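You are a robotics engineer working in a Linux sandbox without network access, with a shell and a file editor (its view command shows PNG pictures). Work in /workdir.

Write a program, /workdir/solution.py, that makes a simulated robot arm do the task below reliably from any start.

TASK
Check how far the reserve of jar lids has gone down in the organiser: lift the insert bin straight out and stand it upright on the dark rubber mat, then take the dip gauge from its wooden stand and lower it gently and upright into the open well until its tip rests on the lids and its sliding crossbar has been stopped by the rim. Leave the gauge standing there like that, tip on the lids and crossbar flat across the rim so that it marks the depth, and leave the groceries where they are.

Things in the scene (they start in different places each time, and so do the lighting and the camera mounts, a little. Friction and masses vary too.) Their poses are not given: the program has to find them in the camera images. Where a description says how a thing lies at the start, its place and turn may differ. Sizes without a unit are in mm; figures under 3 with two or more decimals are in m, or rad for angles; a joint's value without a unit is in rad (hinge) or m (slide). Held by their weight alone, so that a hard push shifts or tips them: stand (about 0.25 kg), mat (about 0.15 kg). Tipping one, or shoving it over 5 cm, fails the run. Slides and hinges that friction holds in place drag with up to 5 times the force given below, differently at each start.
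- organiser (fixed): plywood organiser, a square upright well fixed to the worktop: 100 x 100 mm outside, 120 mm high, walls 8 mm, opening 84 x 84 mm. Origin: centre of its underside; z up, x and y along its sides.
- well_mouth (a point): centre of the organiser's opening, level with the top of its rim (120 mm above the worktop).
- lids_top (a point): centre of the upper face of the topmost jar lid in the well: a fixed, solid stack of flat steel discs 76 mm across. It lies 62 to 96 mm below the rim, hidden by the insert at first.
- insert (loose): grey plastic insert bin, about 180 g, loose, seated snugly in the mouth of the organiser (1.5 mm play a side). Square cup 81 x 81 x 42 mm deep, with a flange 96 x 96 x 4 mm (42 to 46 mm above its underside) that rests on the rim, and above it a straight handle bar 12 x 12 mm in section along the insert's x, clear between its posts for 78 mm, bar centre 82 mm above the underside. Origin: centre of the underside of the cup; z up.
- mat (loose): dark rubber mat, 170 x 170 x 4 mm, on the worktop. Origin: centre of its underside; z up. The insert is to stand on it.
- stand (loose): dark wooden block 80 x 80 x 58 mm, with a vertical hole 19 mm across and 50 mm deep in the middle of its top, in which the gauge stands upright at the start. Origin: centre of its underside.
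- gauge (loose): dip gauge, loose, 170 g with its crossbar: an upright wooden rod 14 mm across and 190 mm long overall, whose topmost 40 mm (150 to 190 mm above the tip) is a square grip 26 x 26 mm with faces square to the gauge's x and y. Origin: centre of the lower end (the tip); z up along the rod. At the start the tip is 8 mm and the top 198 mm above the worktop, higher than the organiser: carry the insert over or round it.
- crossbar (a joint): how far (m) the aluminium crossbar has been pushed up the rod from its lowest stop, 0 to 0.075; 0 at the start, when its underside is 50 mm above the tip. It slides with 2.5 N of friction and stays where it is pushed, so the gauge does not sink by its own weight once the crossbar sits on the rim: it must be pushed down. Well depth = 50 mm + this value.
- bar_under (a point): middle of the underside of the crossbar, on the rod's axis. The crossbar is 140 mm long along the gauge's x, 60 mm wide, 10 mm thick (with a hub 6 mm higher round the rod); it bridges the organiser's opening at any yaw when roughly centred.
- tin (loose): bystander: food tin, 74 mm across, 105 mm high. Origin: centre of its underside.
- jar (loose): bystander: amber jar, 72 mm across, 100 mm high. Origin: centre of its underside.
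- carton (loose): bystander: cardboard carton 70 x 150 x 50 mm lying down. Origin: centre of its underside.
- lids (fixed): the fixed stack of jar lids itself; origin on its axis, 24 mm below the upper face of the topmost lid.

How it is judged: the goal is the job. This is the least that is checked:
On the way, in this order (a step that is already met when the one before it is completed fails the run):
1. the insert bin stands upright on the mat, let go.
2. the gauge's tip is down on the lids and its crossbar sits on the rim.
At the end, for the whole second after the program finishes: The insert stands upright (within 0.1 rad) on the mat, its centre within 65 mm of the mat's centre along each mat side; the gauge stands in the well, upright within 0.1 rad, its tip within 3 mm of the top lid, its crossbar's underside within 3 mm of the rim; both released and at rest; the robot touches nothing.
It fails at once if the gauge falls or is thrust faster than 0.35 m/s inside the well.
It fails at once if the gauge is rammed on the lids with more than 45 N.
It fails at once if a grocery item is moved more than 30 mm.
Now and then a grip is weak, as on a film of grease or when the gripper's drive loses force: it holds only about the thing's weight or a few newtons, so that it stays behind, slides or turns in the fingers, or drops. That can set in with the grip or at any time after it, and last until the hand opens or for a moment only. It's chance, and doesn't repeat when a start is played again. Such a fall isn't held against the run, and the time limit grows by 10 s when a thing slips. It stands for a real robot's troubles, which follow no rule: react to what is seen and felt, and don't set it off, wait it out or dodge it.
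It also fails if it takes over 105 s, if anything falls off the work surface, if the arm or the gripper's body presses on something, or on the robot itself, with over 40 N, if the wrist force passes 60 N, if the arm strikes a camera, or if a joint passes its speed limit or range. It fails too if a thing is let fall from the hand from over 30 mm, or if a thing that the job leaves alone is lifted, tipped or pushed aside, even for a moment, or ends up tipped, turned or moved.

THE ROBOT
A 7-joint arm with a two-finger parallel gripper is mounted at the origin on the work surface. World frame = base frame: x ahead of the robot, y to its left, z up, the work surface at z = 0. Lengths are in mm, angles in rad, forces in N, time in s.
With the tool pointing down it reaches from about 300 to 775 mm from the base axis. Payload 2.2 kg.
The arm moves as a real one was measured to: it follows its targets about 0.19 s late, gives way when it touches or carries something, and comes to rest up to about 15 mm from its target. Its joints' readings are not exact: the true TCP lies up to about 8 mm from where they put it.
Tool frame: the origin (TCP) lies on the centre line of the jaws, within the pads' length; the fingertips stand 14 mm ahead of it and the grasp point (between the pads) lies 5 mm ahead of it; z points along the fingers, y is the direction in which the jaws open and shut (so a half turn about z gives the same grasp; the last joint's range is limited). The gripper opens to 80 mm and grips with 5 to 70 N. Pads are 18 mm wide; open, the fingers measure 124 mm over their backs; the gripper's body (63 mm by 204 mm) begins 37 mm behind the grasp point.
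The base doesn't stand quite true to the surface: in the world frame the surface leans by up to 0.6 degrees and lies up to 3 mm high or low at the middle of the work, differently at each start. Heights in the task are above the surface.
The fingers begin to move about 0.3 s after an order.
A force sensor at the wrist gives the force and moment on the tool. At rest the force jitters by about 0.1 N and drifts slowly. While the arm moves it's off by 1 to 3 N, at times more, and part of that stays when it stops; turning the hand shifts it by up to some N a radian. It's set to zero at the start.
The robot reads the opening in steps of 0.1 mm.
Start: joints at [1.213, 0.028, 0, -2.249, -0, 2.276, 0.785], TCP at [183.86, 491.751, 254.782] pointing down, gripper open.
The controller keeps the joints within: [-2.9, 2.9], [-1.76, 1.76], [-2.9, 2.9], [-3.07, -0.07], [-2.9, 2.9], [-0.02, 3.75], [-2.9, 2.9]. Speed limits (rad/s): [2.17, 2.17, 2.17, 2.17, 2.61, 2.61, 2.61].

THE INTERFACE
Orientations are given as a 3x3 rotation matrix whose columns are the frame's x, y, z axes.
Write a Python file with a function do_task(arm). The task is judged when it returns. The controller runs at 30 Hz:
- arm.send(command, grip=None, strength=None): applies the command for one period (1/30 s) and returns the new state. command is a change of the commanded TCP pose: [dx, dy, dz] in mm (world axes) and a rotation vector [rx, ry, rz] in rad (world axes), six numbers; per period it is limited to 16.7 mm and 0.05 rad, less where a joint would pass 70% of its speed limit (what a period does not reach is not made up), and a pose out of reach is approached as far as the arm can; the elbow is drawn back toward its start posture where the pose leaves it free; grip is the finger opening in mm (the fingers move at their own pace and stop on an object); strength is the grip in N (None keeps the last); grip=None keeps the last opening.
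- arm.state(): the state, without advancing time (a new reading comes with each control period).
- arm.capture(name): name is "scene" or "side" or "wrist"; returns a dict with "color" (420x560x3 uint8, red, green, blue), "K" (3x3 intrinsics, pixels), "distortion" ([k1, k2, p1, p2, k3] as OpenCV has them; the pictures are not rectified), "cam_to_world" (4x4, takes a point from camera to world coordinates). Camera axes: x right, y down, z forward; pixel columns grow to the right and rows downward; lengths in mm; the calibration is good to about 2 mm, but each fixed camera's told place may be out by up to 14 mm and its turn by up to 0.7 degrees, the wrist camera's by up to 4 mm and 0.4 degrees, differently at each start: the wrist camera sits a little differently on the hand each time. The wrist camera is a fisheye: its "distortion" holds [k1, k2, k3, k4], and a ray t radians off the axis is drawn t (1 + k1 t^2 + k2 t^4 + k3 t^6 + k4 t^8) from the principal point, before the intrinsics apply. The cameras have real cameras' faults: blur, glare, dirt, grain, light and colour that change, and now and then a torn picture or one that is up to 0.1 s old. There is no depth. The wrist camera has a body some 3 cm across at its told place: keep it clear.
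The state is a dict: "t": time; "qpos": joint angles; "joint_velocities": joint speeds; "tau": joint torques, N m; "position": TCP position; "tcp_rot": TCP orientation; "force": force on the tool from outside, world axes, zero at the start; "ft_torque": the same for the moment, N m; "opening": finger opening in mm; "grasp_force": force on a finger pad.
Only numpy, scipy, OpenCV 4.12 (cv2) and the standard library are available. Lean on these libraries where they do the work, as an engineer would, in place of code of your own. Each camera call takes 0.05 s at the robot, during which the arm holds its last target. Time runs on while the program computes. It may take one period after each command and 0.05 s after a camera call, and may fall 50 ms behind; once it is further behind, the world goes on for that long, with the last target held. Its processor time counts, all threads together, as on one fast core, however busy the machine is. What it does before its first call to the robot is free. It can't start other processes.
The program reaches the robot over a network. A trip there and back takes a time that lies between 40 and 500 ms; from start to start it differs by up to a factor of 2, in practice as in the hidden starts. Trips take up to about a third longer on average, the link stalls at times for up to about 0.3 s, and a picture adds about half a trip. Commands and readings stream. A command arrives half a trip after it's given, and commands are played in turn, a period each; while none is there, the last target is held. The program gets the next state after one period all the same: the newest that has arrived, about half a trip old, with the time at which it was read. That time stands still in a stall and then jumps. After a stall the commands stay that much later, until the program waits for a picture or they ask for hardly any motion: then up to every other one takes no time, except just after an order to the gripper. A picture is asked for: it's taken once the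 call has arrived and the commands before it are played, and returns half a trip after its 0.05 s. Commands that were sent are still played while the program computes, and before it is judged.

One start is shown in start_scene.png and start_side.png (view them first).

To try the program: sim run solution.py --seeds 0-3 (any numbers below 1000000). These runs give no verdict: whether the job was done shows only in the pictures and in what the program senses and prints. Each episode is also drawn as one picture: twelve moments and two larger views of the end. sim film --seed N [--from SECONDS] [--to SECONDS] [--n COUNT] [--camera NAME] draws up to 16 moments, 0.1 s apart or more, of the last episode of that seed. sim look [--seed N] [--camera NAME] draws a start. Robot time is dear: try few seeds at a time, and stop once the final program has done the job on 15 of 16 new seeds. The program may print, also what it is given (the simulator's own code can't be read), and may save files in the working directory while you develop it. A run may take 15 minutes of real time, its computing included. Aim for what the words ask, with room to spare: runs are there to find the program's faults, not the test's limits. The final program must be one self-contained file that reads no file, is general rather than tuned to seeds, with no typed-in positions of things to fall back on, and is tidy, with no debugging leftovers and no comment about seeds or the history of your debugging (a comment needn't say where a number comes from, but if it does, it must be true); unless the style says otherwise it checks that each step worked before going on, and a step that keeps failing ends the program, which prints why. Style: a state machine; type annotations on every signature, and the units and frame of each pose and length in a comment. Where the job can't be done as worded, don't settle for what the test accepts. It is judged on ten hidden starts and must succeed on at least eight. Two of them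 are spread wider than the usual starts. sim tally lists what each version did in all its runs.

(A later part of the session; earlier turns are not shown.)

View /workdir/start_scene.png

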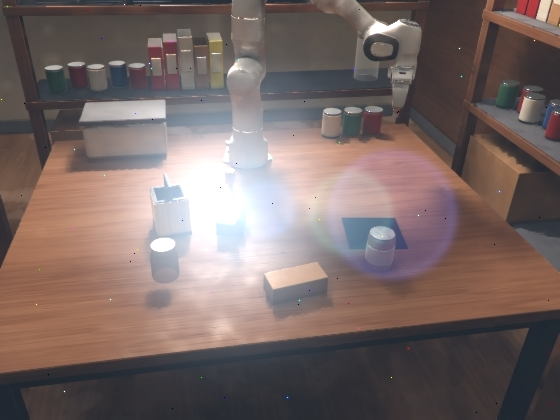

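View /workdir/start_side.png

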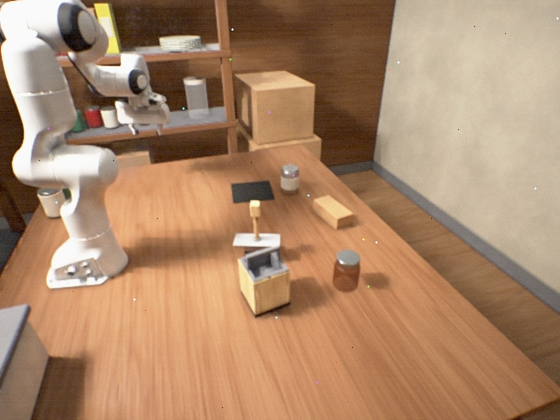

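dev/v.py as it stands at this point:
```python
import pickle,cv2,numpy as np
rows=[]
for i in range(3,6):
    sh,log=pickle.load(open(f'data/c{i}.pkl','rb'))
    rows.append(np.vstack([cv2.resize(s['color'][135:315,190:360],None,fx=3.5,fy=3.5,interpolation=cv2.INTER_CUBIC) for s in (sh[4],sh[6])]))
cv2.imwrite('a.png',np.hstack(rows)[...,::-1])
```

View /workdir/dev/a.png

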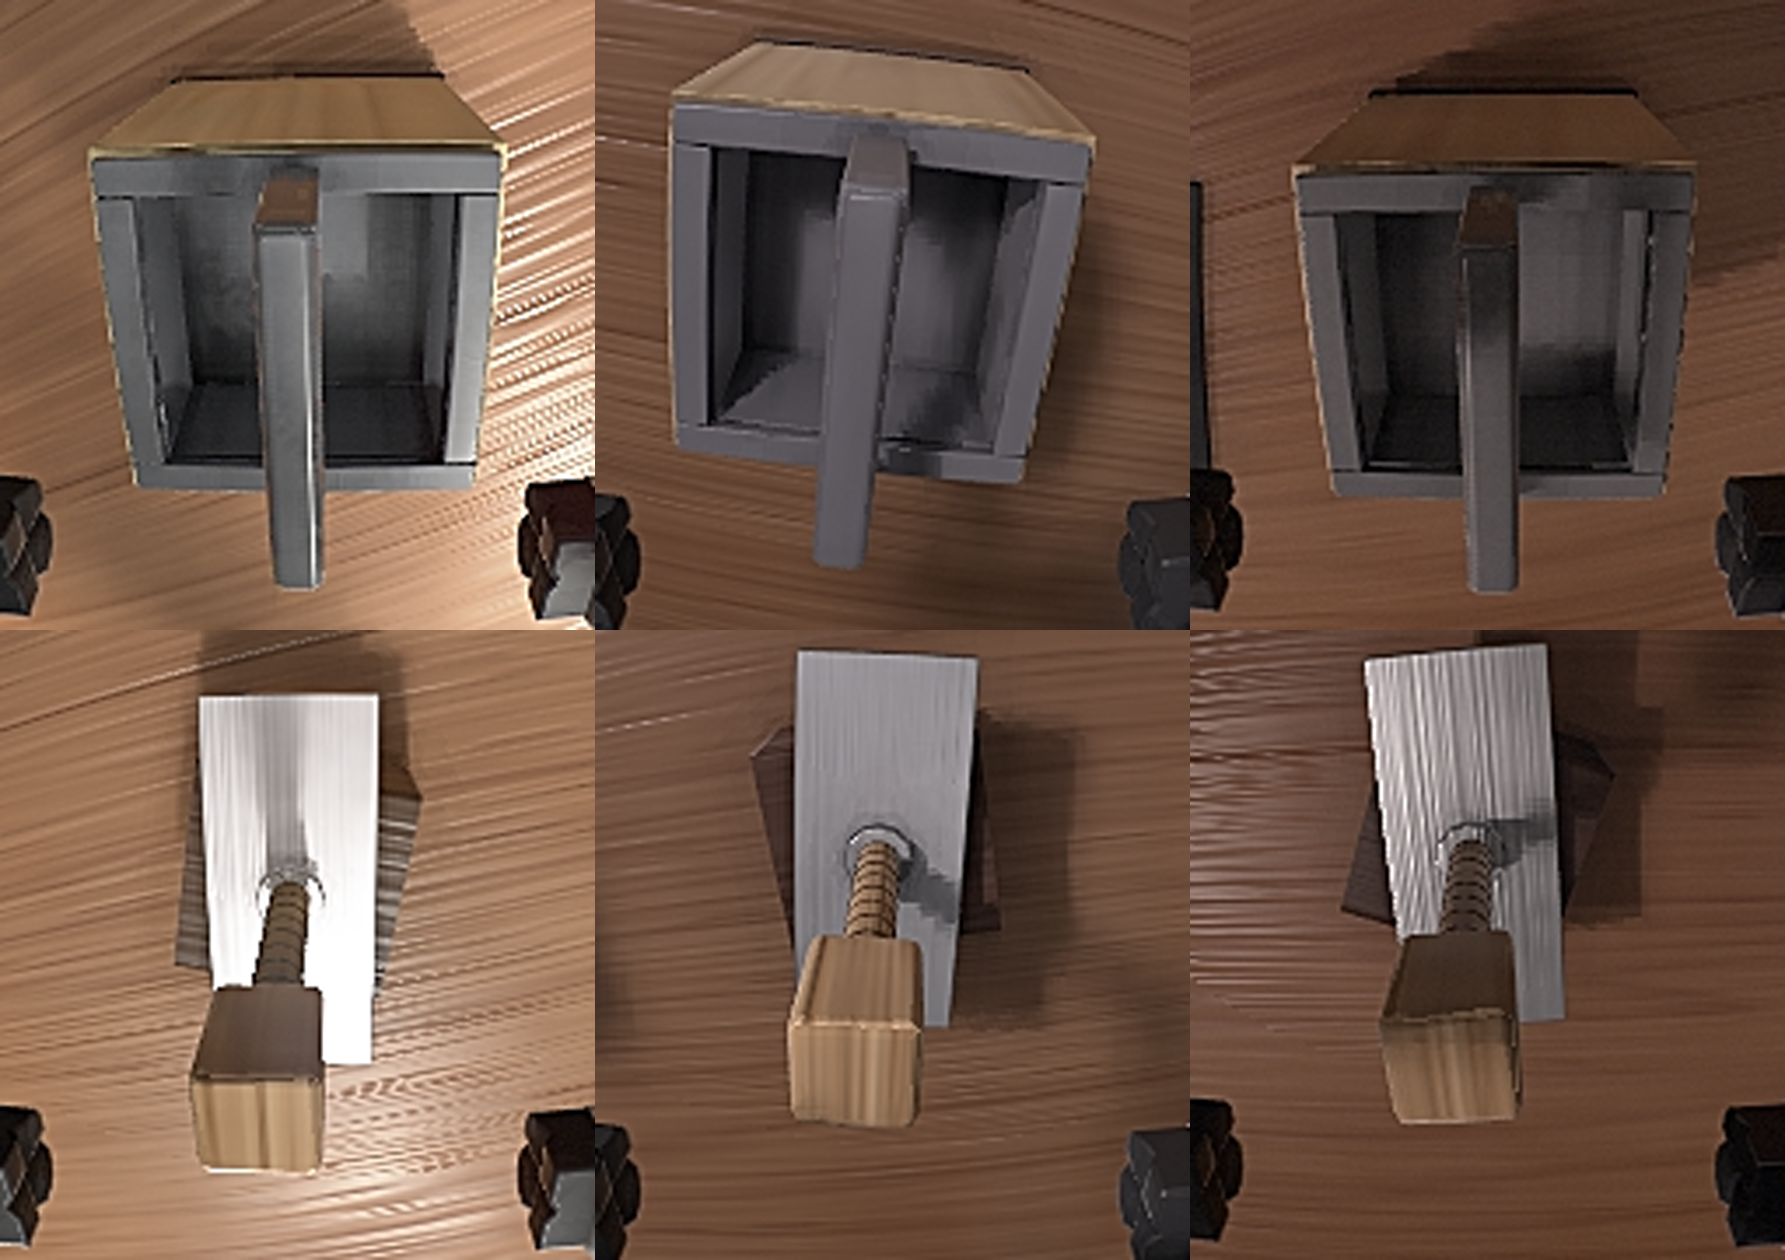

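```bash
cd /workdir/dev; cat > vision_part.py <<'EOF'
from __future__ import annotations

from collections import deque
from dataclasses import dataclass
from enum import Enum, auto
from typing import Any, Callable, Sequence

import cv2
import numpy as np
from scipy.optimize import differential_evolution
from scipy.spatial.transform import Rotation

Array = np.ndarray

# ------------------------------------------------------------------ geometry

UP = np.array([0.0, 0.0, 1.0])


def frame(position: Sequence[float], yaw: float = 0.0) -> Array:
    """Upright 4x4 pose at `position` (mm), turned `yaw` (rad) about z."""
    pose = np.eye(4)
    pose[:3, :3] = Rotation.from_euler("z", yaw).as_matrix()
    pose[:3, 3] = position
    return pose


def apply(pose: Array, points: Array) -> Array:
    """Points (mm) given in the frame of `pose`, in that pose's parent frame."""
    return points @ pose[:3, :3].T + pose[:3, 3]


def yaw_of(pose: Array) -> float:
    """Heading (rad) of a pose's x axis."""
    return float(np.arctan2(pose[1, 0], pose[0, 0]))


def tilt_of(pose: Array) -> float:
    """Angle (rad) between a pose's z axis and the vertical."""
    return float(np.arccos(np.clip(pose[2, 2], -1, 1)))


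def nearest_turn(yaw: float, period: float, wanted: float) -> float:
    """The angle yaw + k * period that is closest to `wanted` (all rad)."""
    return wanted + (yaw - wanted + period / 2) % period - period / 2


@dataclass(frozen=True)
class Box:
    """A block of a part; corners in mm, in the part's own frame."""

    low: tuple[float, float, float]
    high: tuple[float, float, float]
    edges: str = "all"  # edges to look for in pictures: "all", "top" or "none"
    solid: bool = True  # whether it hides what is behind it

    def edge_points(self, spacing: float) -> tuple[Array, Array]:
        """Points about `spacing` mm apart along the edges, and the edges' directions."""
        points, directions = [np.empty((0, 3))], [np.empty((0, 3))]
        ends = np.array([self.low, self.high], float)
        for axis in range(3):
            a, b = (k for k in range(3) if k != axis)
            for i, j in np.ndindex(2, 2):
                if self.edges == "all" or (self.edges == "top" and b == 2 and j == 1):
                    count = int((ends[1, axis] - ends[0, axis]) / spacing)
                    run = np.empty((count, 3))
                    run[:, axis] = np.linspace(*ends[:, axis], count + 2)[1:-1]
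                    run[:, a], run[:, b] = ends[i, a], ends[j, b]
                    points.append(run)
                    directions.append(np.tile(np.eye(3)[axis], (count, 1)))
        return np.vstack(points), np.vstack(directions)

    def hides(self, eye: Array, points: Array) -> Array:
        """Which points the box hides from `eye` (both mm, in the box's frame)."""
        rays = points - eye + 1e-9
        a = (np.add(self.low, 0.4) - eye) / rays
        b = (np.subtract(self.high, 0.4) - eye) / rays
        enter, leave = np.minimum(a, b).max(1), np.maximum(a, b).min(1)
        return self.solid & (enter < leave) & (enter < 1) & (leave > 0)


def centred(x: float, y: float, bottom: float, top: float, edges: str = "all", solid: bool = True) -> Box:
    """A block x by y mm, centred on the part's z axis, between two heights (mm)."""
    return Box((-x / 2, -y / 2, bottom), (x / 2, y / 2, top), edges, solid)


RIM = 120.0  # mm, the organiser's rim above the worktop
MAT = (centred(170, 170, 0, 4, "top"),)
ORGANISER = (centred(100, 100, 0, RIM), centred(84, 84, 0, RIM, "top"))
INSERT = (
    centred(96, 96, 42, 46, "top"),  # flange
    centred(76, 76, 42, 46, "top"),  # its opening
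    centred(94, 12, 76, 88),  # handle bar
    Box((39, -6, 46), (47, 6, 76)),  # posts
    Box((-47, -6, 46), (-39, 6, 76)),
)


def gauge_model(slide: float = 0.0) -> tuple[Box, ...]:
    """The gauge with its crossbar pushed up by `slide` mm."""
    return (
        centred(140, 60, 50 + slide, 60 + slide),
        centred(26, 26, 150, 190),
        centred(14, 14, 0, 150, "none"),
    )


# -------------------------------------------------------------------- vision


class View:
    """One wrist-camera picture with the poses (world frame, mm) it was taken from."""

    def __init__(self, shot: dict[str, Any], tool: Array, opening: float) -> None:
        self.intrinsics = np.array(shot["K"], float)
        self.distortion = np.array(shot["distortion"], float)
        self.pose = np.array(shot["cam_to_world"], float)
        self.tool = tool
        gap = opening / 2
        self.hand = (  # tool frame, mm
            Box((-34, -104, -110), (34, 104, -30)),
            Box((-12, gap, -32), (12, gap + 24, 16)),
            Box((-12, -gap - 24, -32), (12, -gap, 16)),
        )
        rgb = cv2.medianBlur(np.asarray(shot["color"]), 3).astype(np.float32) + 8
        red, green, blue = cv2.split(cv2.GaussianBlur(rgb, (0, 0), 0.6))
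        self.warmth = (red - blue) / (red + blue)  # high on wood, low on grey things
        self.features = cv2.merge([np.log(red + green + blue), 4 * self.warmth])

    def project(self, points: Array) -> Array:
        """Pixels of world points (mm)."""
        local = apply(np.linalg.inv(self.pose), points)
        flat = local[..., :2] / np.maximum(local[..., 2:], 1e-3)
        pixels = cv2.fisheye.distortPoints(flat.reshape(-1, 1, 2), self.intrinsics, self.distortion)
        return pixels.reshape(flat.shape)

    def sees(self, points: Array) -> Array:
        """Which world points (mm, Nx3) lie in the picture and clear of the hand."""
        pixels = self.project(points)
        seen = np.all((pixels > 4) & (pixels < np.array(self.warmth.shape[::-1]) - 5), axis=1)
        seen &= np.linalg.norm(pixels - self.intrinsics[:2, 2], axis=1) < 290
        to_tool = np.linalg.inv(self.tool)
        for box in self.hand:
            seen &= ~box.hides(apply(to_tool, self.pose[:3, 3]), apply(to_tool, points))
        return seen


def moved(pose: Array, change: Array, pivot: Array) -> Array:
    """`pose` shifted by change[:3] (mm) and turned by change[3:] (rad) about `pivot`; world frame."""
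    motion = np.eye(4)
    motion[:3, :3] = Rotation.from_rotvec(change[3:]).as_matrix()
    motion[:3, 3] = pivot + change[:3] - motion[:3, :3] @ pivot
    return motion @ pose


PROFILE_REACH = 40.0  # pixels searched on either side of a model edge
PROFILE_STEP = 0.5  # pixels


def edge_profiles(view: View, model: Sequence[Box], pose: Array, pivot: Array) -> tuple[Array, Array]:
    """Edge strength across each visible edge point of a model at `pose` (world frame), and
    how far (pixels) each point moves across its edge for a unit of each part of a pose change."""
    points, directions = map(np.vstack, zip(*(box.edge_points(4.0) for box in model)))
    eye = apply(np.linalg.inv(pose), view.pose[:3, 3])
    keep = view.sees(apply(pose, points)) & ~np.any([box.hides(eye, points) for box in model], axis=0)
    offsets = np.arange(-PROFILE_REACH, PROFILE_REACH + PROFILE_STEP, PROFILE_STEP)
    if not keep.any():
        return np.empty((0, len(offsets))), np.empty((0, 6))
    points, directions = apply(pose, points[keep]), directions[keep] @ pose[:3, :3].T
    pixels = view.project(points)
    along = view.project(points + directions) - pixels
    along /= np.linalg.norm(along, axis=1, keepdims=True) + 1e-9
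    across = along[:, ::-1] * [1, -1]
    nudges = [moved(np.eye(4), change, pivot) for change in 1e-3 * np.eye(6)]
    jacobian = np.stack([((view.project(apply(n, points)) - pixels) * across).sum(1) for n in nudges], 1) / 1e-3
    lines = pixels[:, None] + offsets[:, None] * across[:, None]
    samples = np.mean([cv2.remap(view.features, (lines + k * along[:, None]).astype(np.float32), None,
                                 cv2.INTER_LINEAR, borderMode=cv2.BORDER_REPLICATE) for k in (-1.5, 0, 1.5)], axis=0)
    slope = np.linalg.norm(np.gradient(samples, PROFILE_STEP, axis=1), axis=2)
    strength = (slope / (slope + 0.12)).astype(np.float32)
    return strength - cv2.blur(strength, (25, 1)), jacobian


def fit(views: Sequence[View], model: Sequence[Box], guess: Array, shift: Sequence[float],
        turn: Sequence[float]) -> tuple[Array, float]:
    """The pose (world frame) near `guess` that lays the model's edges on the pictures' edges, and
    their mean strength there. `shift` (mm) and `turn` (rad) bound the search along world x, y, z."""
    pose, score = guess, 0.0
    bounds = np.r_[shift, turn] + 1e-6
    centre = np.mean([np.add(box.low, box.high) / 2 for box in model], axis=0)
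    for share, blur in ((1.0, 3.0), (0.3, 0.5)):
        pivot = apply(pose, centre)
        strength, jacobian = map(np.vstack, zip(*(edge_profiles(v, model, pose, pivot) for v in views)))
        if len(strength) < 15:
            return guess, 0.0
        strength = cv2.GaussianBlur(strength, (15, 1), blur)
        rows = np.arange(len(strength), dtype=np.float32)[:, None]

        def cost(changes: Array) -> Array:
            columns = ((jacobian @ changes + PROFILE_REACH) / PROFILE_STEP).astype(np.float32)
            return -cv2.remap(strength, columns, rows + 0 * columns, cv2.INTER_LINEAR).mean(0)

        best = differential_evolution(cost, list(zip(-share * bounds, share * bounds)), x0=np.zeros(6), popsize=25,
                                      maxiter=45, tol=0.002, recombination=0.9, polish=False, vectorized=True,
                                      updating="deferred", rng=0)
        pose, score = moved(pose, best.x, pivot), -float(best.fun)
    return pose, score
EOF
cat > draw.py <<'EOF'
import cv2,numpy as np
def overlay(S,shot,v,items,crop=None,k=3):
    im=cv2.resize(shot['color'],None,fx=k,fy=k,interpolation=cv2.INTER_CUBIC)
    for model,pose in items:
        P=np.vstack([b.edge_points(4)[0] for b in model]); eye=S.apply(np.linalg.inv(pose),v.pose[:3,3])
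        keep=v.sees(S.apply(pose,P))&~np.any([b.hides(eye,P) for b in model],0)
        if keep.any():
          for u in v.project(S.apply(pose,P[keep])): cv2.circle(im,tuple(np.round((u+.5)*k-.5).astype(int)),1,(0,255,0),-1)
    if crop: im=im[crop[0]*k:crop[1]*k,crop[2]*k:crop[3]*k]
    return im[...,::-1]
def mk(S,s):
    T=np.eye(4);T[:3,:3]=s['state']['tcp_rot'];T[:3,3]=s['state']['position']; return S.View(s,T,s['state']['opening'])
EOF
cat > t1.py <<'EOF'
import pickle,time,base,vision_part as S
from draw import *
np.set_printoptions(precision=2,suppress=True,linewidth=150)
cols=[]
def pr(n,p,s): print(n,p[:3,3],round(S.yaw_of(p),3),round(S.tilt_of(p),3),round(s,3))
for i in range(6):
    sh,log=pickle.load(open(f'data/c{i}.pkl','rb'))
    if i<3: sh=sh[3:]
    m,I,g=base.coarse([base.View(s) for s in sh[:3]]); V=[mk(S,s) for s in sh]
    print(i,m,I,g); t=time.process_time()
    pr('mat',*S.fit(V[:3],S.MAT,S.frame([*m[1:3],0],m[3]),(10,10,8),(0,0,.1)))
    r=[S.fit(V[:3],S.INSERT,S.frame([*I[1:3],78],I[3]+k),(12,12,8),(0,0,.15)) for k in (0,np.pi/2)]
    for x in r: pr('ins',*x)
    pi=max(r,key=lambda x:x[1])[0]
    pg,s=S.fit(V[:3],S.gauge_model(),S.frame([*g[1:3],8],g[3]),(12,12,8),(0,0,.15)); pr('g',pg,s); print(time.process_time()-t)
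    if i<3: continue
    for j in (3,4):
        pr(' wrong',*S.fit([V[j]],S.INSERT,pi@S.frame([0,0,0],np.pi/2),(10,10,10),(0,0,.12)))
        p,s=S.fit([V[j]],S.INSERT,pi,(10,10,10),(0,0,.12)); pr(' ins',p,s)
    a=overlay(S,sh[4],V[4],[(S.INSERT,p)],(135,315,190,360))
    for j in (5,6):
        pr(' g6',*S.fit([V[j]],S.gauge_model(),pg,(10,10,10),(.1,.1,.12)))
        p,s=S.fit([V[j]],S.gauge_model(),pg,(10,10,10),(0,0,.12)); pr(' g',p,s)
    cols.append(np.vstack([a,overlay(S,sh[6],V[6],[(S.gauge_model(),p)],(135,315,190,360))]))
cv2.imwrite('a.png',np.hstack(cols))
EOF
python3 t1.py
```

View /workdir/dev/a.png

```text
0 [  0.79 418.   198.     1.26] [  0.78 562.   -66.     1.15] [   0.69  510.   -302.      0.42]
mat [416.97 201.66  -9.51] 1.221 0.0 0.307
ins [560.84 -62.19  88.39] 1.154 0.0 0.07
ins [562.38 -61.06  83.02] 2.735 0.0 0.138
g [ 510.4  -299.58   12.37] 0.39 0.0 0.226
1.20097598
1 [   0.78  554.   -414.      1.47] [  0.64 542.   306.     0.52] [  0.71 622.    34.     0.  ]
mat [ 553.14 -411.01    3.24] 1.508 0.0 0.346
ins [540.92 305.96  80.9 ] 0.464 0.0 0.125
ins [530.68 299.75  82.17] 2.038 0.0 0.092
g [616.45  36.18   7.62] 0.035 0.0 0.202
1.0511845150000005
2 [  0.56 398.   270.     0.21] [   0.72  442.   -254.      1.05] [  0.54 526.    70.     2.83]
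mat [402.99 272.61  -0.59] 0.198 0.0 0.295
ins [ 444.35 -255.65   78.5 ] 1.095 0.0 0.077
ins [ 443.68 -255.85   79.17] 2.658 0.0 0.128
g [531.13  68.42  10.15] 2.778 0.0 0.201
1.1218860810000004
3 [  0.71 598.   366.     1.36] [  0.76 650.   -82.     1.15] [   0.75  486.   -382.      2.93]
mat [596.77 376.91 -10.39] 1.32 0.0 0.274
ins [648.98 -80.93  76.52] 1.172 0.0 0.078
ins [649.4  -81.42  76.75] 2.732 0.0 0.145
g [ 488.53 -380.07   11.75] 2.931 0.0 0.233
1.1156612
 wrong [645.45 -82.38  84.5 ] -1.974 0.0 0.191
 ins [646.04 -81.88  85.11] 2.732 0.0 0.313
 wrong [644.79 -81.65  83.13] -1.979 0.0 0.208
 ins [644.93 -81.28  82.65] 2.737 0.0 0.327
 g6 [ 498.49 -376.22   13.04] 2.933 0.096 0.199
 g [ 499.76 -381.85   11.35] 2.935 0.0 0.187
 g6 [ 489.97 -373.97    9.93] 2.931 0.1 0.225
 g [ 486.99 -378.87   11.34] 2.934 0.0 0.2
4 [   0.82  490.   -262.      1.26] [  0.62 478.   322.     0.21] [  0.72 454.    58.     3.04]
mat [ 489.95 -264.33   -3.2 ] 1.301 0.0 0.34
ins [482.66 327.55  74.37] 0.097 0.0 0.16
ins [469.61 324.3   72.05] 1.676 0.0 0.062
g [449.48  60.7    3.56] 2.981 0.0 0.234
1.301038054000001
 wrong [483.44 327.16  81.3 ] 1.668 0.0 0.246
 ins [483.78 326.94  82.21] 0.094 0.0 0.336
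 wrong [483.26 326.77  82.13] 1.667 0.0 0.199
 ins [483.27 326.93  81.74] 0.095 0.0 0.342
 g6 [457.76  61.42  12.78] 2.983 0.067 0.411
 g [454.34  62.73  10.48] 2.981 0.0 0.343
 g6 [453.73  62.55   7.18] 2.985 0.02 0.407
 g [452.52  62.54  10.37] 2.985 0.0 0.373
5 [   0.75  510.   -102.      1.15] [   0.74  518.   -334.      1.36] [  0.49 514.   274.     0.  ]
mat [ 509.91 -105.75   -7.61] 1.206 0.0 0.29
ins [ 519.11 -337.71   75.61] 1.36 0.0 0.091
ins [ 518.73 -338.4    77.2 ] 2.932 0.0 0.139
g [508.91 279.66  -0.79] 0.059 0.0 0.243
1.4394652469999993
 wrong [ 509.02 -336.29   80.82] -1.781 0.0 0.192
 ins [ 509.37 -335.96   81.41] 2.933 0.0 0.347
 wrong [ 509.34 -335.25   78.24] -1.776 0.0 0.204
 ins [ 509.29 -334.79   77.7 ] 2.941 0.0 0.337
 g6 [518.6  279.24   8.04] 0.066 0.025 0.386
 g [516.92 279.48  10.04] 0.066 0.0 0.355
 g6 [518.88 279.02   9.04] 0.062 0.029 0.4
 g [517.09 278.6   12.2 ] 0.063 0.0 0.375
```

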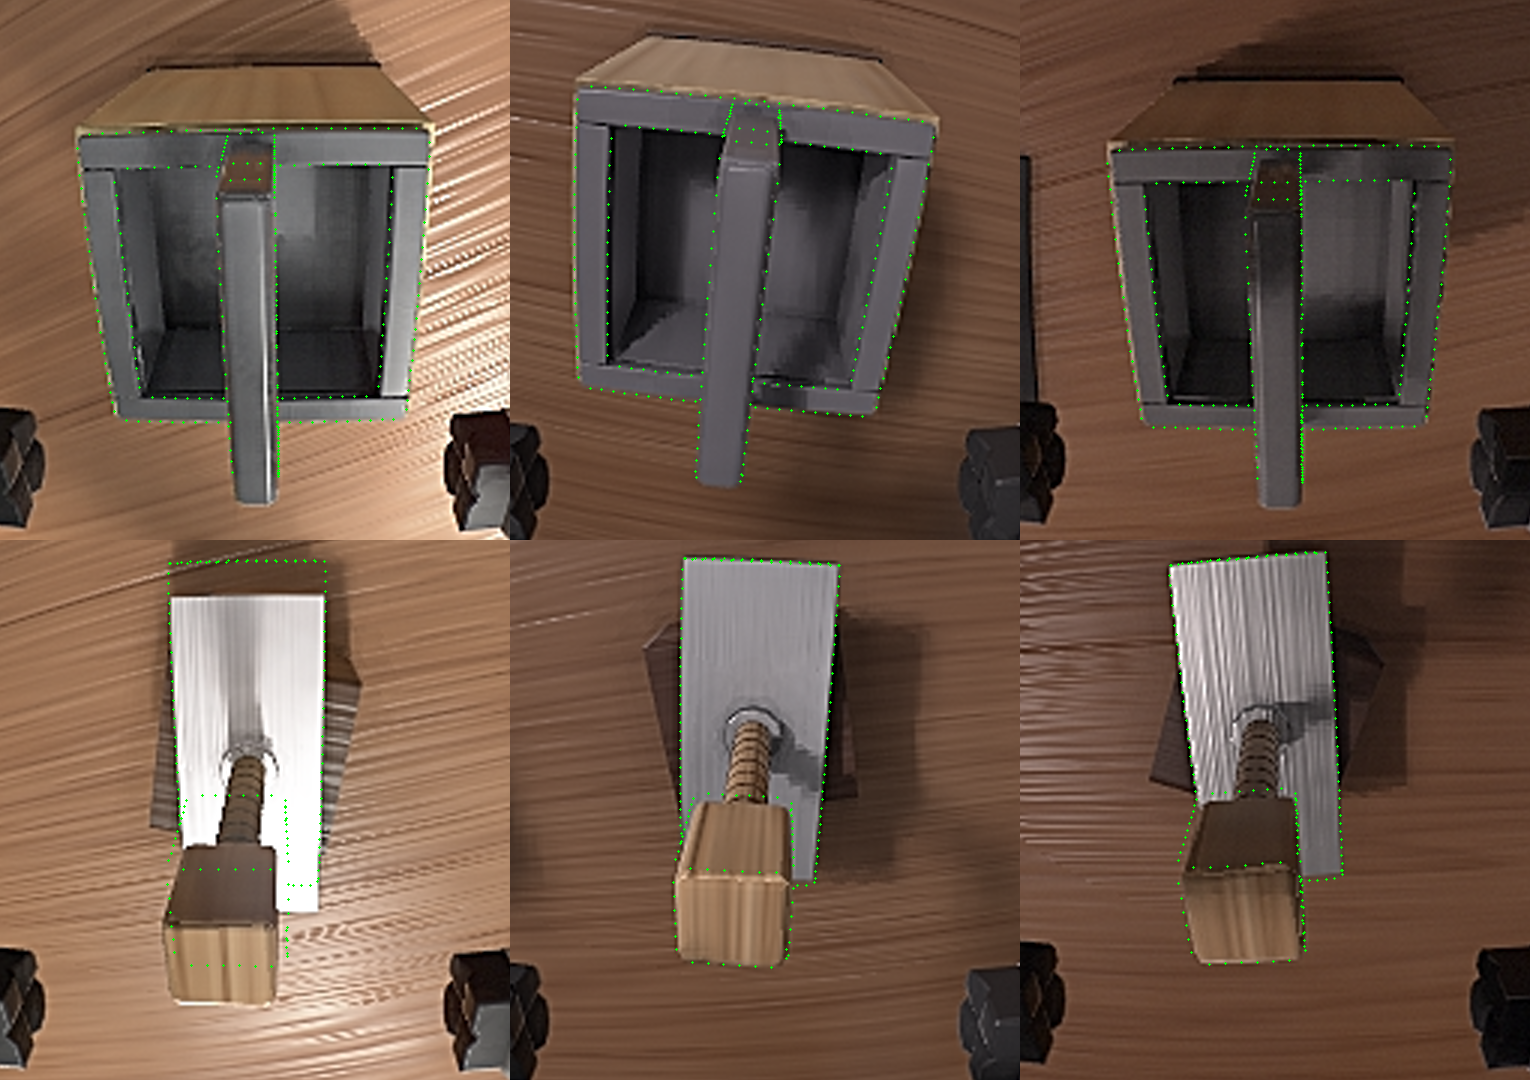

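```bash
cd /workdir/dev; cat > head_part.py <<'EOF'
"""Move the insert bin to the mat, then set the dip gauge in the organiser's well.

Units are mm, rad, N and s.  A pose is a 4x4 matrix and is in the world frame (the robot's
base frame, z up) unless its comment names another frame.  A part's own frame is upright,
with its origin in the middle of its underside (for the gauge, at its tip).
"""
EOF
cat > rest_part.py <<'EOF'


CELL = 4.0  # mm, grid on which the worktop is searched
GRID_X, GRID_Y = np.meshgrid(np.arange(100, 900, CELL), np.arange(-700, 700, CELL), indexing="ij")  # world, mm


def grey_map(views: Sequence[View], height: float) -> Array:
    """How grey (0 wood, 1 grey) the level plane at `height` (mm) looks, averaged over the views.
    Only faces that really lie at that height come out whole."""
    points = np.stack([GRID_X.ravel(), GRID_Y.ravel(), np.full(GRID_X.size, height)], 1)
    total, count = np.zeros(GRID_X.shape), np.zeros(GRID_X.shape)
    for view in views:
        seen = view.sees(points).reshape(GRID_X.shape)
        pixels = view.project(points).reshape(*GRID_X.shape, 2).astype(np.float32)
        warmth = cv2.remap(view.warmth, pixels, None, cv2.INTER_LINEAR)
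        total += seen * np.clip((1 - warmth / np.median(warmth[seen])) / 0.8, 0, 1)
        count += seen
    return (total / np.maximum(count, 1.5)).astype(np.float32)


def grey_rectangles(views: Sequence[View], size: tuple[float, float], height: float,
                    count: int) -> list[tuple[float, float, float]]:
    """The likeliest (x, y, yaw), world frame, of a level grey rectangle of `size` at `height` (mm)."""
    grey = grey_map(views, height)
    half = int((np.hypot(*size) / 2 + 25) / CELL)
    a, b = np.mgrid[-half:half + 1, -half:half + 1] * CELL
    yaws = np.arange(0, np.pi / 2 if size[0] == size[1] else np.pi, np.pi / 30)
    scores = []
    for yaw in yaws:
        c, s = np.cos(yaw), np.sin(yaw)
        outside = np.maximum(abs(c * a + s * b) - size[0] / 2, abs(c * b - s * a) - size[1] / 2)
        inner, outer = (outside < 0) & (outside > -24), (outside > 2) & (outside < 18)
        scores.append(cv2.filter2D(grey, -1, (inner / inner.sum() - outer / outer.sum()).astype(np.float32)))
    radius = np.hypot(GRID_X, GRID_Y)
    best, best_yaw = np.max(scores, 0) * ((radius > 260) & (radius < 820)), np.argmax(scores, 0)
    found = []
    while len(found) < count:
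        peak = np.unravel_index(best.argmax(), best.shape)
        found.append((GRID_X[peak], GRID_Y[peak], yaws[best_yaw[peak]]))
        best[np.hypot(GRID_X - GRID_X[peak], GRID_Y - GRID_Y[peak]) < 80] = -1
    return found


def search(views: Sequence[View], model: Sequence[Box], bases: Sequence[float],
           taken: Sequence[Array] = ()) -> tuple[Array, float]:
    """Pose and edge score of an upright part whose origin is at one of the heights `bases` (mm).
    The model's first box is its grey face.  Places of the poses in `taken` are passed over."""
    face = model[0]
    size = (face.high[0] - face.low[0], face.high[1] - face.low[1])
    turns = (0.0, np.pi / 2) if model is INSERT else (0.0,)
    fits = [(np.eye(4), 0.0)]
    for base in bases:
        for x, y, yaw in grey_rectangles(views, size, base + face.high[2], 2):
            if all(np.hypot(x - other[0, 3], y - other[1, 3]) > 100 for other in taken):
                fits += [fit(views, model, frame((x, y, base), yaw + turn), (12, 12, 8), (0, 0, 0.15))
                         for turn in turns]
    return max(fits, key=lambda found: found[1])


# -------------------------------------------------------------------- motion

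PERIOD = 1 / 30  # s
FLIP = np.diag([1.0, -1.0, -1.0, 1.0])  # turns an upright frame into a tool frame that points down
OPEN = 80.0  # mm


class Failure(Exception):
    """A step did not work and cannot be made good."""


class Dropped(Exception):
    """The fingers have closed on nothing: the part has left them."""


class Hand:
    """The arm, steered by where its TCP should be.

    A "place" is (x, y, z, roll, pitch, yaw): the TCP in mm and the turn in rad of the tool
    from pointing straight down, all in the world frame.
    """

    def __init__(self, arm: Any) -> None:
        self.arm = arm
        self.state = arm.state()
        self.goal = self.place_of(self.pose, 0.0)  # place where the TCP should be
        self.sent = self.goal.copy()  # place last commanded
        self.trim = np.zeros(6)  # added to the goal to cancel the arm's steady error
        self.goals = deque([self.goal.copy()], maxlen=22)  # goals the arm may still be following
        self.trims = deque([self.trim.copy()], maxlen=13)  # trims too recent to show in the readings
        self.readings = deque([self.state], maxlen=12)
        self.held_width: float | None = None  # mm, opening while a part is held

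    @staticmethod
    def place_of(tool: Array, near_yaw: float) -> Array:
        """The place of a tool pose, with its yaw unwrapped towards `near_yaw`."""
        yaw, pitch, roll = Rotation.from_matrix((tool @ FLIP)[:3, :3]).as_euler("ZYX")
        return np.r_[tool[:3, 3], roll, pitch, nearest_turn(yaw, 2 * np.pi, near_yaw)]

    @property
    def pose(self) -> Array:
        """The tool's pose as the joints read it."""
        pose = np.eye(4)
        pose[:3, :3], pose[:3, 3] = self.state["tcp_rot"], self.state["position"]
        return pose

    @property
    def place(self) -> Array:
        return self.place_of(self.pose, self.goal[5])

    def force(self, periods: int = 4) -> Array:
        """Force on the tool (N, world axes), averaged over the last few periods."""
        return np.mean([state["force"] for state in self.readings][-periods:], axis=0)

    def travel(self) -> float:
        """How far (mm) the TCP has moved in the last 0.4 s."""
        return float(np.linalg.norm(np.subtract(self.readings[-1]["position"], self.readings[0]["position"])))

    def step(self, trimmed: Sequence[int] = range(6), grip: float | None = None,
             strength: float | None = None) -> None:
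        """Run one period.  Errors on the `trimmed` axes are integrated away while the goal is slow."""
        self.goals.append(self.goal.copy())
        low, high = np.min(self.goals, 0), np.max(self.goals, 0)
        if np.linalg.norm((high - low)[:3]) < 60 and (high - low)[5] < 0.2:
            place, axes = self.place, list(trimmed)
            error = np.clip(place, low, high) - place - (self.trim - self.trims[0])
            self.trim[axes] += 5 * PERIOD * error[axes]
            self.trim = np.clip(self.trim, -TRIM_LIMIT, TRIM_LIMIT)
        self.trims.append(self.trim.copy())
        target = self.goal + self.trim
        turn = Rotation.from_euler("ZYX", target[:2:-1]) * Rotation.from_euler("ZYX", self.sent[:2:-1]).inv()
        self.state = self.arm.send(np.r_[target[:3] - self.sent[:3], turn.as_rotvec()], grip, strength)
        self.sent = target
        self.readings.append(self.state)
        if self.held_width is not None and self.state["opening"] < self.held_width - 6:
            self.held_width = None
            raise Dropped

    def move(self, place: Sequence[float], speed: float = 400.0) -> None:
        """Send the goal smoothly to `place`, at no more than `speed` mm/s."""
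        start, change = self.goal.copy(), np.asarray(place) - self.goal
        distance = np.linalg.norm(change[:3])
        duration = max(1.57 * distance / speed, 1.57 * np.abs(change[3:]).max() / 1.1, np.sqrt(distance / 200), 0.2)
        for phase in np.linspace(0, np.pi, int(duration / PERIOD) + 2)[1:]:
            self.goal = start + change * (1 - np.cos(phase)) / 2
            self.step()

    def rise_to(self, height: float, speed: float = 250.0) -> None:
        """Go straight up to TCP `height` (mm) if below it, and wait until nearly there."""
        if self.goal[2] < height:
            self.move(np.r_[self.goal[:2], height, self.goal[3:]], speed)
        for _ in range(30):
            if self.place[2] > height - 15:
                break
            self.step()

    def settle(self, tolerance: float = np.inf, patience: float = 1.5) -> None:
        """Wait, at most `patience` s, for the TCP to rest within `tolerance` mm of the goal."""
        for count in range(int(patience / PERIOD)):
            self.step()
            if count > 8 and self.travel() < 4 and np.linalg.norm((self.place - self.goal)[:3]) < tolerance:
                break

    def look(self) -> View:
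        """A wrist-camera picture."""
        shot = self.arm.capture("wrist")
        self.state = self.arm.state()
        return View(shot, self.pose, self.state["opening"])

    def fingers(self, opening: float, strength: float) -> float:
        """Order an opening (mm) and grip (N); return the opening at which the fingers stop."""
        self.held_width = None
        before = self.state["opening"]
        self.step((), opening, strength)
        for count in range(75):
            self.step(())
            recent = [state["opening"] for state in self.readings][-5:]
            fresh = self.readings[-1]["t"] - self.readings[-5]["t"] > 0.08
            if fresh and np.ptp(recent) < 0.25 and (abs(recent[-1] - before) > 2 or count > 30):
                break
        return float(self.state["opening"])

    def give_way(self, zero: Array, axes: Sequence[int]) -> None:
        """Shift the goal for one period along the force felt on `axes`, `zero` (N) being no force."""
        felt = (self.force() - zero)[list(axes)]
        self.goal[list(axes)] += 1.2 * PERIOD * (felt - np.clip(felt, -1.5, 1.5))

    def relax(self, zero: Array, axes: Sequence[int]) -> None:
        """Give way on `axes` until the force is close to `zero` (N)."""
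        for _ in range(60):
            if np.abs(self.force() - zero)[list(axes)].max() < 3:
                break
            self.give_way(zero, axes)
            self.step(())

    def adopt_place(self) -> None:
        """Make the present position the goal, without changing what is commanded."""
        self.goal[:3] = self.place[:3]
        self.trim[:3] = self.sent[:3] - self.goal[:3]
        self.goals.extend([self.goal.copy()] * 22)
        self.trims.extend([self.trim.copy()] * 13)


TRIM_LIMIT = np.array([25, 25, 25, 0.06, 0.06, 0.06])  # mm and rad

# ------------------------------------------------------------------- the job

CRUISE = 255.0  # mm, TCP height at which the empty hand clears everything
SURVEY = ((440, 250, 340, 0, 0, 0.3), (480, 0, 340, 0, 0, 0), (440, -250, 340, 0, 0, -0.3))  # camera stations
INSERT_SEATED = RIM - 42  # mm, height of the insert's underside in the organiser
GAUGE_STOWED = 8.0  # mm, height of the gauge's tip in the stand
INSERT_GRASP = 85.0  # mm, TCP above the insert's underside
GAUGE_GRASP = 172.0  # mm, TCP above the gauge's tip
GOOD_FIT = 0.22  # least edge score of a close view
MAX_VISITS = 4  # tries of any one state


class State(Enum):
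    SURVEY = auto()
    GRASP_INSERT = auto()
    LIFT_INSERT = auto()
    PLACE_INSERT = auto()
    CHECK_INSERT = auto()
    FIND_INSERT = auto()
    GRASP_GAUGE = auto()
    LIFT_GAUGE = auto()
    CARRY_GAUGE = auto()
    PUSH_GAUGE = auto()
    CHECK_GAUGE = auto()
    FIND_GAUGE = auto()
    DONE = auto()


def easy_yaw(pose: Array, period: float) -> float:
    """Of the hand yaws (rad) that match a part's heading every `period`, the easiest on the wrist."""
    return nearest_turn(yaw_of(pose), period, np.arctan2(pose[1, 3], pose[0, 3]) + 0.2)


class Job:
    """The state machine: each state's method does its step, checks it and returns the next state."""

    def __init__(self, arm: Any) -> None:
        self.hand = Hand(arm)
        self.mat = self.well = self.stand = self.insert = self.gauge = np.eye(4)  # poses, set by the survey
        self.in_hand = np.eye(4)  # pose of the held part in the tool frame
        self.slide = 0.0  # mm, how far the crossbar has been pushed up
        self.free_force = np.zeros(3)  # N, what the wrist read just before the grasp

    def run(self) -> None:
        visits = dict.fromkeys(State, 0)
        state = State.SURVEY
        while state is not State.DONE:
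            visits[state] += 1
            if visits[state] > MAX_VISITS:
                raise Failure(f"{state.name} keeps failing")
            self.say(state.name)
            try:
                state = getattr(self, state.name.lower())()
            except Dropped:
                self.say("the part has left the fingers")
                state = State.FIND_INSERT if "INSERT" in state.name else State.FIND_GAUGE

    def say(self, text: str) -> None:
        print(f"{self.hand.state['t']:5.1f} s  {text}")

    # Steps shared by both parts

    def views_from(self, places: Sequence[Sequence[float]]) -> list[View]:
        views = []
        for place in places:
            self.hand.move(place)
            self.hand.settle(patience=0.7)
            views.append(self.hand.look())
        return views

    def measure(self, model: Sequence[Box], guesses: Sequence[Array], shift: float,
                tilt: float = 0.03) -> tuple[Array, float]:
        """Fit a part, up to `shift` mm and `tilt` rad from one of the guessed poses, in a new
        picture.  A poor fit is tried once more, as the picture may have been at fault."""
        best = (guesses[0], 0.0)
        for _ in range(2):
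            view = self.hand.look()
            fits = [fit([view], model, guess, (shift, shift, min(shift, 14)), (tilt, tilt, 0.15)) for guess in guesses]
            best = max([best, *fits], key=lambda found: found[1])
            if best[1] > GOOD_FIT:
                break
        return best

    def approach(self, model: Sequence[Box], pose: Array, grasp: float, period: float) -> Array | None:
        """Bring the open fingers round an upright part, the TCP `grasp` mm above its origin, its
        heading matched every `period` rad.  Returns the part's pose, or None if it isn't there."""
        hand = self.hand
        hand.rise_to(CRUISE)
        hand.move([*pose[:2, 3], max(CRUISE, pose[2, 3] + grasp + 70), 0, 0, easy_yaw(pose, period)])
        hand.settle()
        turns = (0.0, np.pi / 2) if model is INSERT else (0.0,)
        pose, score = self.measure(model, [pose @ frame((0, 0, 0), turn) for turn in turns], 25)
        if score < GOOD_FIT:
            return None
        yaw = easy_yaw(pose, period)
        if abs(yaw - hand.goal[5]) > 0.4:
            hand.move([*pose[:2, 3], hand.goal[2], 0, 0, yaw])
        hand.move([*apply(pose, grasp * UP) + 45 * UP, 0, 0, yaw], 200)
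        hand.settle(patience=0.8)
        pose, score = self.measure(model, [frame(pose[:3, 3], yaw_of(pose))], 10)
        if score < GOOD_FIT:
            return None
        hand.step(grip=55)
        hand.move([*apply(pose, grasp * UP), 0, 0, nearest_turn(yaw_of(pose), period, yaw)], 70)
        hand.settle(1.5, 2.0)
        return pose

    def close_on(self, pose: Array, width: float) -> bool:
        """Grip the part at `pose`, `width` mm thick, and ease off any sideways load on it."""
        hand = self.hand
        self.free_force = hand.force(8)
        self.in_hand = np.linalg.inv(hand.pose) @ pose
        opening = hand.fingers(0, 70)
        if abs(opening - width) > 4:
            self.say(f"the fingers stopped at {opening:.1f} mm, not {width:.0f} mm")
            self.let_go()
            return False
        hand.held_width = opening
        hand.relax(self.free_force, (0, 1))
        return True

    def draw_out(self, distance: float) -> bool:
        """Lift the held part `distance` mm, letting its seat guide it.  False if it jams."""
        hand = self.hand
        top, speed = hand.goal[2] + distance, 0.0  # mm, mm/s
        while hand.goal[2] < top:
            speed = min(speed + 4, 50)
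            hand.goal[2] += speed * PERIOD
            hand.give_way(self.free_force, (0, 1))
            hand.step((3, 4, 5))
            if np.linalg.norm(hand.force() - self.free_force) > 22:
                self.say("the part is jammed")
                hand.relax(self.free_force, (0, 1, 2))
                self.let_go()
                return False
        return True

    def let_go(self) -> None:
        self.hand.fingers(OPEN, 40)
        self.hand.adopt_place()

    def place_for(self, pose: Array) -> Array:
        """The hand's place that puts the held part at `pose`."""
        return Hand.place_of(pose @ np.linalg.inv(self.in_hand), self.hand.goal[5])

    def measure_in_hand(self, model: Sequence[Box]) -> bool:
        """Update the held part's pose in the hand from a picture.  False if it can't be made out."""
        pose, score = self.measure(model, [self.hand.pose @ self.in_hand], 14, 0.15)
        if score > GOOD_FIT:
            self.in_hand = np.linalg.inv(self.hand.pose) @ pose
        return score > GOOD_FIT

    # The states

    def survey(self) -> State:
        """Find the mat, the insert in its organiser and the gauge in its stand."""
        views = self.views_from(SURVEY if self.hand.goal[1] > 0 else SURVEY[::-1])
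        self.mat, mat_score = search(views, MAT, [0.0])
        self.insert, insert_score = search(views, INSERT, [INSERT_SEATED], [self.mat])
        self.gauge, gauge_score = search(views, gauge_model(), [GAUGE_STOWED], [self.mat, self.insert])
        if min(mat_score, insert_score, gauge_score) < 0.06:
            return State.SURVEY
        self.well = frame((*self.insert[:2, 3], 0), yaw_of(self.insert))
        self.stand = frame((*self.gauge[:2, 3], 0))
        return State.GRASP_INSERT

    def grasp_insert(self) -> State:
        pose = self.approach(INSERT, self.insert, INSERT_GRASP, np.pi)
        if pose is None:
            return State.FIND_INSERT
        self.insert = pose
        if abs(pose[2, 3] - INSERT_SEATED) < 18:
            self.well = frame(apply(pose, -INSERT_SEATED * UP * 0 + 42 * UP) - RIM * UP, yaw_of(pose))
        return State.LIFT_INSERT if self.close_on(pose, 12) else State.GRASP_INSERT

    def lift_insert(self) -> State:
        """Draw the insert out and carry it to above the mat, over the gauge if that is in the way."""
        hand = self.hand
        if not self.draw_out(50):
            return State.GRASP_INSERT
        start, way = hand.goal[:2], self.mat[:2, 3] - hand.goal[:2]
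        closest = start + way * np.clip((self.stand[:2, 3] - start) @ way / (way @ way), 0, 1)
        obstacle = GAUGE_STOWED + 190 if np.linalg.norm(closest - self.stand[:2, 3]) < 130 else RIM
        hand.rise_to(obstacle + 40 + INSERT_GRASP)
        hand.move([*self.mat[:2, 3], hand.goal[2], 0, 0, easy_yaw(self.mat, np.pi / 2)], 330)
        return State.PLACE_INSERT

    def place_insert(self) -> State:
        """Lower the insert until the mat is felt, and let go."""
        hand = self.hand
        hand.settle(patience=0.3)
        hand.move(np.r_[hand.goal[:2], 4 + INSERT_GRASP + 45, hand.goal[3:]], 220)
        hand.settle(patience=0.7)
        self.measure_in_hand(INSERT)
        zero, floor = hand.force(), self.mat[2, 3] * 0 + INSERT_GRASP - 30
        while hand.force()[2] - zero[2] < 5:
            if hand.goal[2] < floor:
                raise Failure("the insert never touched the mat")
            hand.goal[2] -= 25 * PERIOD
            hand.step((0, 1, 3, 4, 5))
        hand.goal[2] += 8
        self.insert = hand.pose @ self.in_hand
        self.let_go()
        return State.CHECK_INSERT

    def check_insert(self) -> State:
        """See that the insert stands upright, well inside the mat."""
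        hand = self.hand
        hand.rise_to(CRUISE - 30)
        hand.settle(patience=0.6)
        pose, score = self.measure(INSERT, [self.insert], 15, 0.15)
        mat, mat_score = fit([hand.look()], MAT, self.mat, (25, 25, 14), (0, 0, 0.1))
        offset = apply(np.linalg.inv(mat), pose[:3, 3])
        self.say(f"insert on the mat at {offset.round(1)} {tilt_of(pose):.3f} {score:.2f} {mat_score:.2f}")
        if score < GOOD_FIT or tilt_of(pose) > 0.12:
            return State.FIND_INSERT
        self.insert, self.mat = pose, mat
        return State.GRASP_GAUGE if np.abs(offset[:2]).max() < 40 else State.GRASP_INSERT

    def find_insert(self) -> State:
        self.let_go()
        self.hand.rise_to(CRUISE)
        self.views_from(SURVEY)
        raise Failure("insert lost")

    def grasp_gauge(self) -> State:
        pose = self.approach(gauge_model(self.slide), self.gauge, GAUGE_GRASP, np.pi)
        if pose is None:
            return State.FIND_GAUGE
        self.gauge = pose
        return State.LIFT_GAUGE if self.close_on(pose, 26) else State.GRASP_GAUGE

    def lift_gauge(self) -> State:
        if not self.draw_out(55):
            return State.GRASP_GAUGE
        self.hand.rise_to(RIM + 30 + GAUGE_GRASP)
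        return State.CARRY_GAUGE

    def carry_gauge(self) -> State:
        """Bring the gauge upright over the middle of the well, its crossbar square to the rim."""
        hand = self.hand
        yaw = easy_yaw(self.well, np.pi / 2)
        hand.move([*self.well[:2, 3], hand.goal[2], 0, 0, yaw], 330)
        hand.settle(patience=0.8)
        if not self.measure_in_hand(gauge_model(self.slide)):
            raise Failure("the gauge cannot be made out in the hand")
        heading = yaw_of(hand.pose @ self.in_hand)
        above = frame(self.well[:3, 3] + (RIM - 50 - self.slide + 12) * UP, heading)
        hand.move(self.place_for(above), 120)
        hand.settle(3, 0.8)
        return State.PUSH_GAUGE

    def push_gauge(self) -> State:
        """Push the rod down through the crossbar until it stops on the lids, and let go."""
        hand = self.hand
        zero = hand.force(8)
        while True:
            push = hand.force()[2] - zero[2]
            if push > 20 and hand.travel() < 1.0:
                break
            if push > 32 or (hand.pose @ self.in_hand)[2, 3] < self.well[2, 3] - 10:
                raise Failure("the gauge did not stop on the lids")
            hand.goal[2] -= np.interp(push, (12, 20, 26), (16, 6, 0)) * PERIOD
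            hand.step((0, 1, 3, 4, 5))
        self.gauge = hand.pose @ self.in_hand
        self.slide = self.well[2, 3] + RIM - 50 - self.gauge[2, 3]
        hand.relax(zero + 2 * UP, (0, 1, 2))
        self.let_go()
        return State.CHECK_GAUGE

    def check_gauge(self) -> State:
        hand = self.hand
        hand.rise_to(hand.goal[2] + 70, 150)
        hand.settle(patience=0.6)
        pose, score = self.measure(gauge_model(self.slide), [self.gauge], 10, 0.15)
        self.say(f"gauge {apply(np.linalg.inv(self.well), pose[:3, 3]).round(1)} {tilt_of(pose):.3f} {score:.2f} {self.slide:.1f}")
        return State.DONE

    def find_gauge(self) -> State:
        self.let_go()
        self.hand.rise_to(CRUISE)
        self.views_from(SURVEY)
        raise Failure("gauge lost")


def do_task(arm: Any) -> None:
    try:
        Job(arm).run()
    except Failure as failure:
        print(f"Stopped: {failure}")
EOF
cat head_part.py vision_part.py rest_part.py > ../solution.py
cat > rec.py <<'EOF'
import sys; sys.path.insert(0,'/workdir')
import numpy as np, pickle, os, time, traceback
import solution as S
VERBOSE=True
class Rec:
    def __init__(s,a): s.a=a; s.log=[]; s.shots=[]; s.job=None; s.fits=[]; s.tamper=None
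    def state(s): return s.a.state()
    def send(s,c,g=None,st=None):
        if s.tamper: g,st=s.tamper(s,g,st)
        r=s.a.send(c,g,st); h=s.job.hand; s.log.append((h.goal.copy(),h.trim.copy(),r,s.stage)); return r
    def capture(s,n):
        c=s.a.capture(n); c['state']=s.a.state(); s.shots.append(c); return c
def do_task(arm,tamper=None):
    r=Rec(arm); r.tamper=tamper; j=S.Job(r); r.job=j; r.stage=''
    say=j.say
    def say2(t):
        if t.isupper(): r.stage=t; r.t0=j.hand.state['t']
        say(t)
    j.say=say2
    m=j.measure
    def m2(model,*a,**k):
        p,sc=m(model,*a,**k); r.fits.append((len(r.shots)-1,[(b.low,b.high,b.edges) for b in model],p))
        if VERBOSE: print('          fit',p[:3,3].round(1),'yaw %.3f tilt %.3f score %.2f'%(S.yaw_of(p),S.tilt_of(p),sc),'in tool',(np.linalg.inv(j.hand.pose)@p)[:3,3].round(1))
        return p,sc
    j.measure=m2
    try: j.run()
    except S.Failure as e: print('Stopped',e)
    except Exception: print(traceback.format_exc())
    tag='r%d_%d'%(time.time()%1e5,os.getpid()); print('saved',tag)
    pickle.dump((r.shots,r.log,r.fits),open('/workdir/dev/data/%s.pkl'%tag,'wb'))
EOF
cd ..; sim run dev/rec.py --seeds 0-2
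```

```text
seed 0: ran (54.28 s, 1.5 s of it while the program computed)
  peaks (forces smoothed over 0.04 s; joint_speed as a share of its limit): {'wrist_N': 20.24, 'joint_speed': 0.27}
  printed:
      0.0 s  SURVEY
      6.6 s  GRASP_INSERT
              fit [ 436.5 -250.8   87.3] yaw 2.667 tilt 0.022 score 0.34 in tool [-12.1  -2.7 168.1]
              fit [ 436.5 -249.4   86.3] yaw 2.670 tilt 0.018 score 0.35 in tool [  4.   -0.5 133.3]
     14.1 s  LIFT_INSERT
     18.8 s  PLACE_INSERT
              fit [398.9 267.6  48.2] yaw -2.943 tilt 0.036 score 0.29 in tool [ 0.9  2.3 86.2]
     25.1 s  CHECK_INSERT
              fit [397.2 264.   15.3] yaw -2.952 tilt 0.045 score 0.34 in tool [ -3.    3.9 204.6]
     27.4 s  insert on the mat at [-8.2 -7.4  8.2] 0.045 0.34 0.49
     27.4 s  GRASP_GAUGE
              fit [526.9  69.3  13. ] yaw 2.792 tilt 0.029 score 0.38 in tool [ 12.7  -1.5 242. ]
              fit [526.9  68.9  14.1] yaw 2.790 tilt 0.037 score 0.41 in tool [  5.6  -2.1 217. ]
     35.3 s  LIFT_GAUGE
     37.6 s  CARRY_GAUGE
              fit [ 438.9 -250.9  149.1] yaw 2.669 tilt 0.043 score 0.43 in tool [  4.5  -0.7 172.2]
     41.7 s  PUSH_GAUGE
     51.0 s  CHECK_GAUGE
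              fit [ 436.5 -251.5   37.4] yaw 2.672 tilt 0.020 score 0.41 in tool [ 1.26e+01 -1.00e-01  2.38e+02]
     52.8 s  gauge [-1.6  1.6 29.1] 0.020 0.41 38.9
    saved r21215_7173
seed 1: ran (55.64 s, 1.68 s of it while the program computed)
  peaks (forces smoothed over 0.04 s; joint_speed as a share of its limit): {'wrist_N': 19.65, 'joint_speed': 0.24}
  printed:
      0.0 s  SURVEY
      6.3 s  GRASP_INSERT
              fit [550.  305.3  84.5] yaw 0.456 tilt 0.008 score 0.35 in tool [  0.3   3.8 171.5]
              fit [549.4 305.8  84.1] yaw 0.460 tilt 0.006 score 0.36 in tool [ -2.7  -0.8 129.3]
     15.7 s  LIFT_INSERT
     21.3 s  PLACE_INSERT
              fit [ 555.5 -410.4   49. ] yaw -0.048 tilt 0.023 score 0.28 in tool [ 0.9 -2.2 85.8]
     27.6 s  CHECK_INSERT
              fit [ 551.6 -411.5   13.2] yaw -0.068 tilt 0.031 score 0.33 in tool [ -5.9  -3.3 208.1]
     29.6 s  insert on the mat at [  1.8 -14.3   9.3] 0.031 0.33 0.48
     29.6 s  GRASP_GAUGE
              fit [624.1  32.2   8.3] yaw 0.037 tilt 0.029 score 0.35 in tool [ 16.3   1.6 247.5]
              fit [622.9  32.7   8.7] yaw 0.040 tilt 0.025 score 0.39 in tool [  3.9   0.8 214.8]
     37.3 s  LIFT_GAUGE
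     39.5 s  CARRY_GAUGE
              fit [550.3 308.9 150.2] yaw 0.469 tilt 0.023 score 0.45 in tool [  2.7  -1.8 170.9]
     43.5 s  PUSH_GAUGE
     52.6 s  CHECK_GAUGE
              fit [553.4 305.5  40.4] yaw 0.466 tilt 0.030 score 0.39 in tool [ 10.8   1.7 232.6]
     54.2 s  gauge [ 3.6 -2.2 34.3] 0.030 0.39 34.3
    saved r21215_7175
seed 2: ran (53.58 s, 1.64 s of it while the program computed)
  peaks (forces smoothed over 0.04 s; joint_speed as a share of its limit): {'wrist_N': 19.76, 'joint_speed': 0.61}
  printed:
      0.0 s  SURVEY
      6.3 s  GRASP_INSERT
              fit [561.3 -62.8  81.8] yaw 2.743 tilt 0.005 score 0.33 in tool [  0.3  -1.9 174.1]
              fit [562.1 -62.9  82.7] yaw 2.746 tilt 0.020 score 0.34 in tool [ -1.   -0.5 128.8]
     14.3 s  LIFT_INSERT
     18.5 s  PLACE_INSERT
              fit [415.1 203.   50.9] yaw -1.924 tilt 0.064 score 0.28 in tool [ 1.7 -0.1 87.4]
     24.4 s  CHECK_INSERT
              fit [419.3 198.5   8.6] yaw -1.922 tilt 0.026 score 0.31 in tool [ -1.9  -1.2 211.1]
     26.5 s  insert on the mat at [-4.6  4.6  7.7] 0.026 0.31 0.49
     26.5 s  GRASP_GAUGE
              fit [ 501.4 -305.3    6.6] yaw 0.400 tilt 0.016 score 0.41 in tool [-13.1   5.7 251.4]
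              fit [ 501.6 -304.1    6.1] yaw 0.400 tilt 0.020 score 0.40 in tool [ -1.4   1.1 216.7]
     35.6 s  LIFT_GAUGE
     37.9 s  CARRY_GAUGE
              fit [564.7 -65.1 147.8] yaw -0.398 tilt 0.004 score 0.43 in tool [  2.8   0.8 170.7]
     41.7 s  PUSH_GAUGE
     50.5 s  CHECK_GAUGE
              fit [567.1 -66.9  43.4] yaw -0.402 tilt 0.040 score 0.41 in tool [ 13.5  -1.2 234. ]
     52.1 s  gauge [-6.9  1.9 38.8] 0.040 0.41 28.8
    saved r21213_7176
seed 0 drawn, picture: /workdir/pics/film_9_0.png
seed 1 drawn, picture: /workdir/pics/film_9_1.png
seed 2 drawn, picture: /workdir/pics/film_9_2.png
3 run
```

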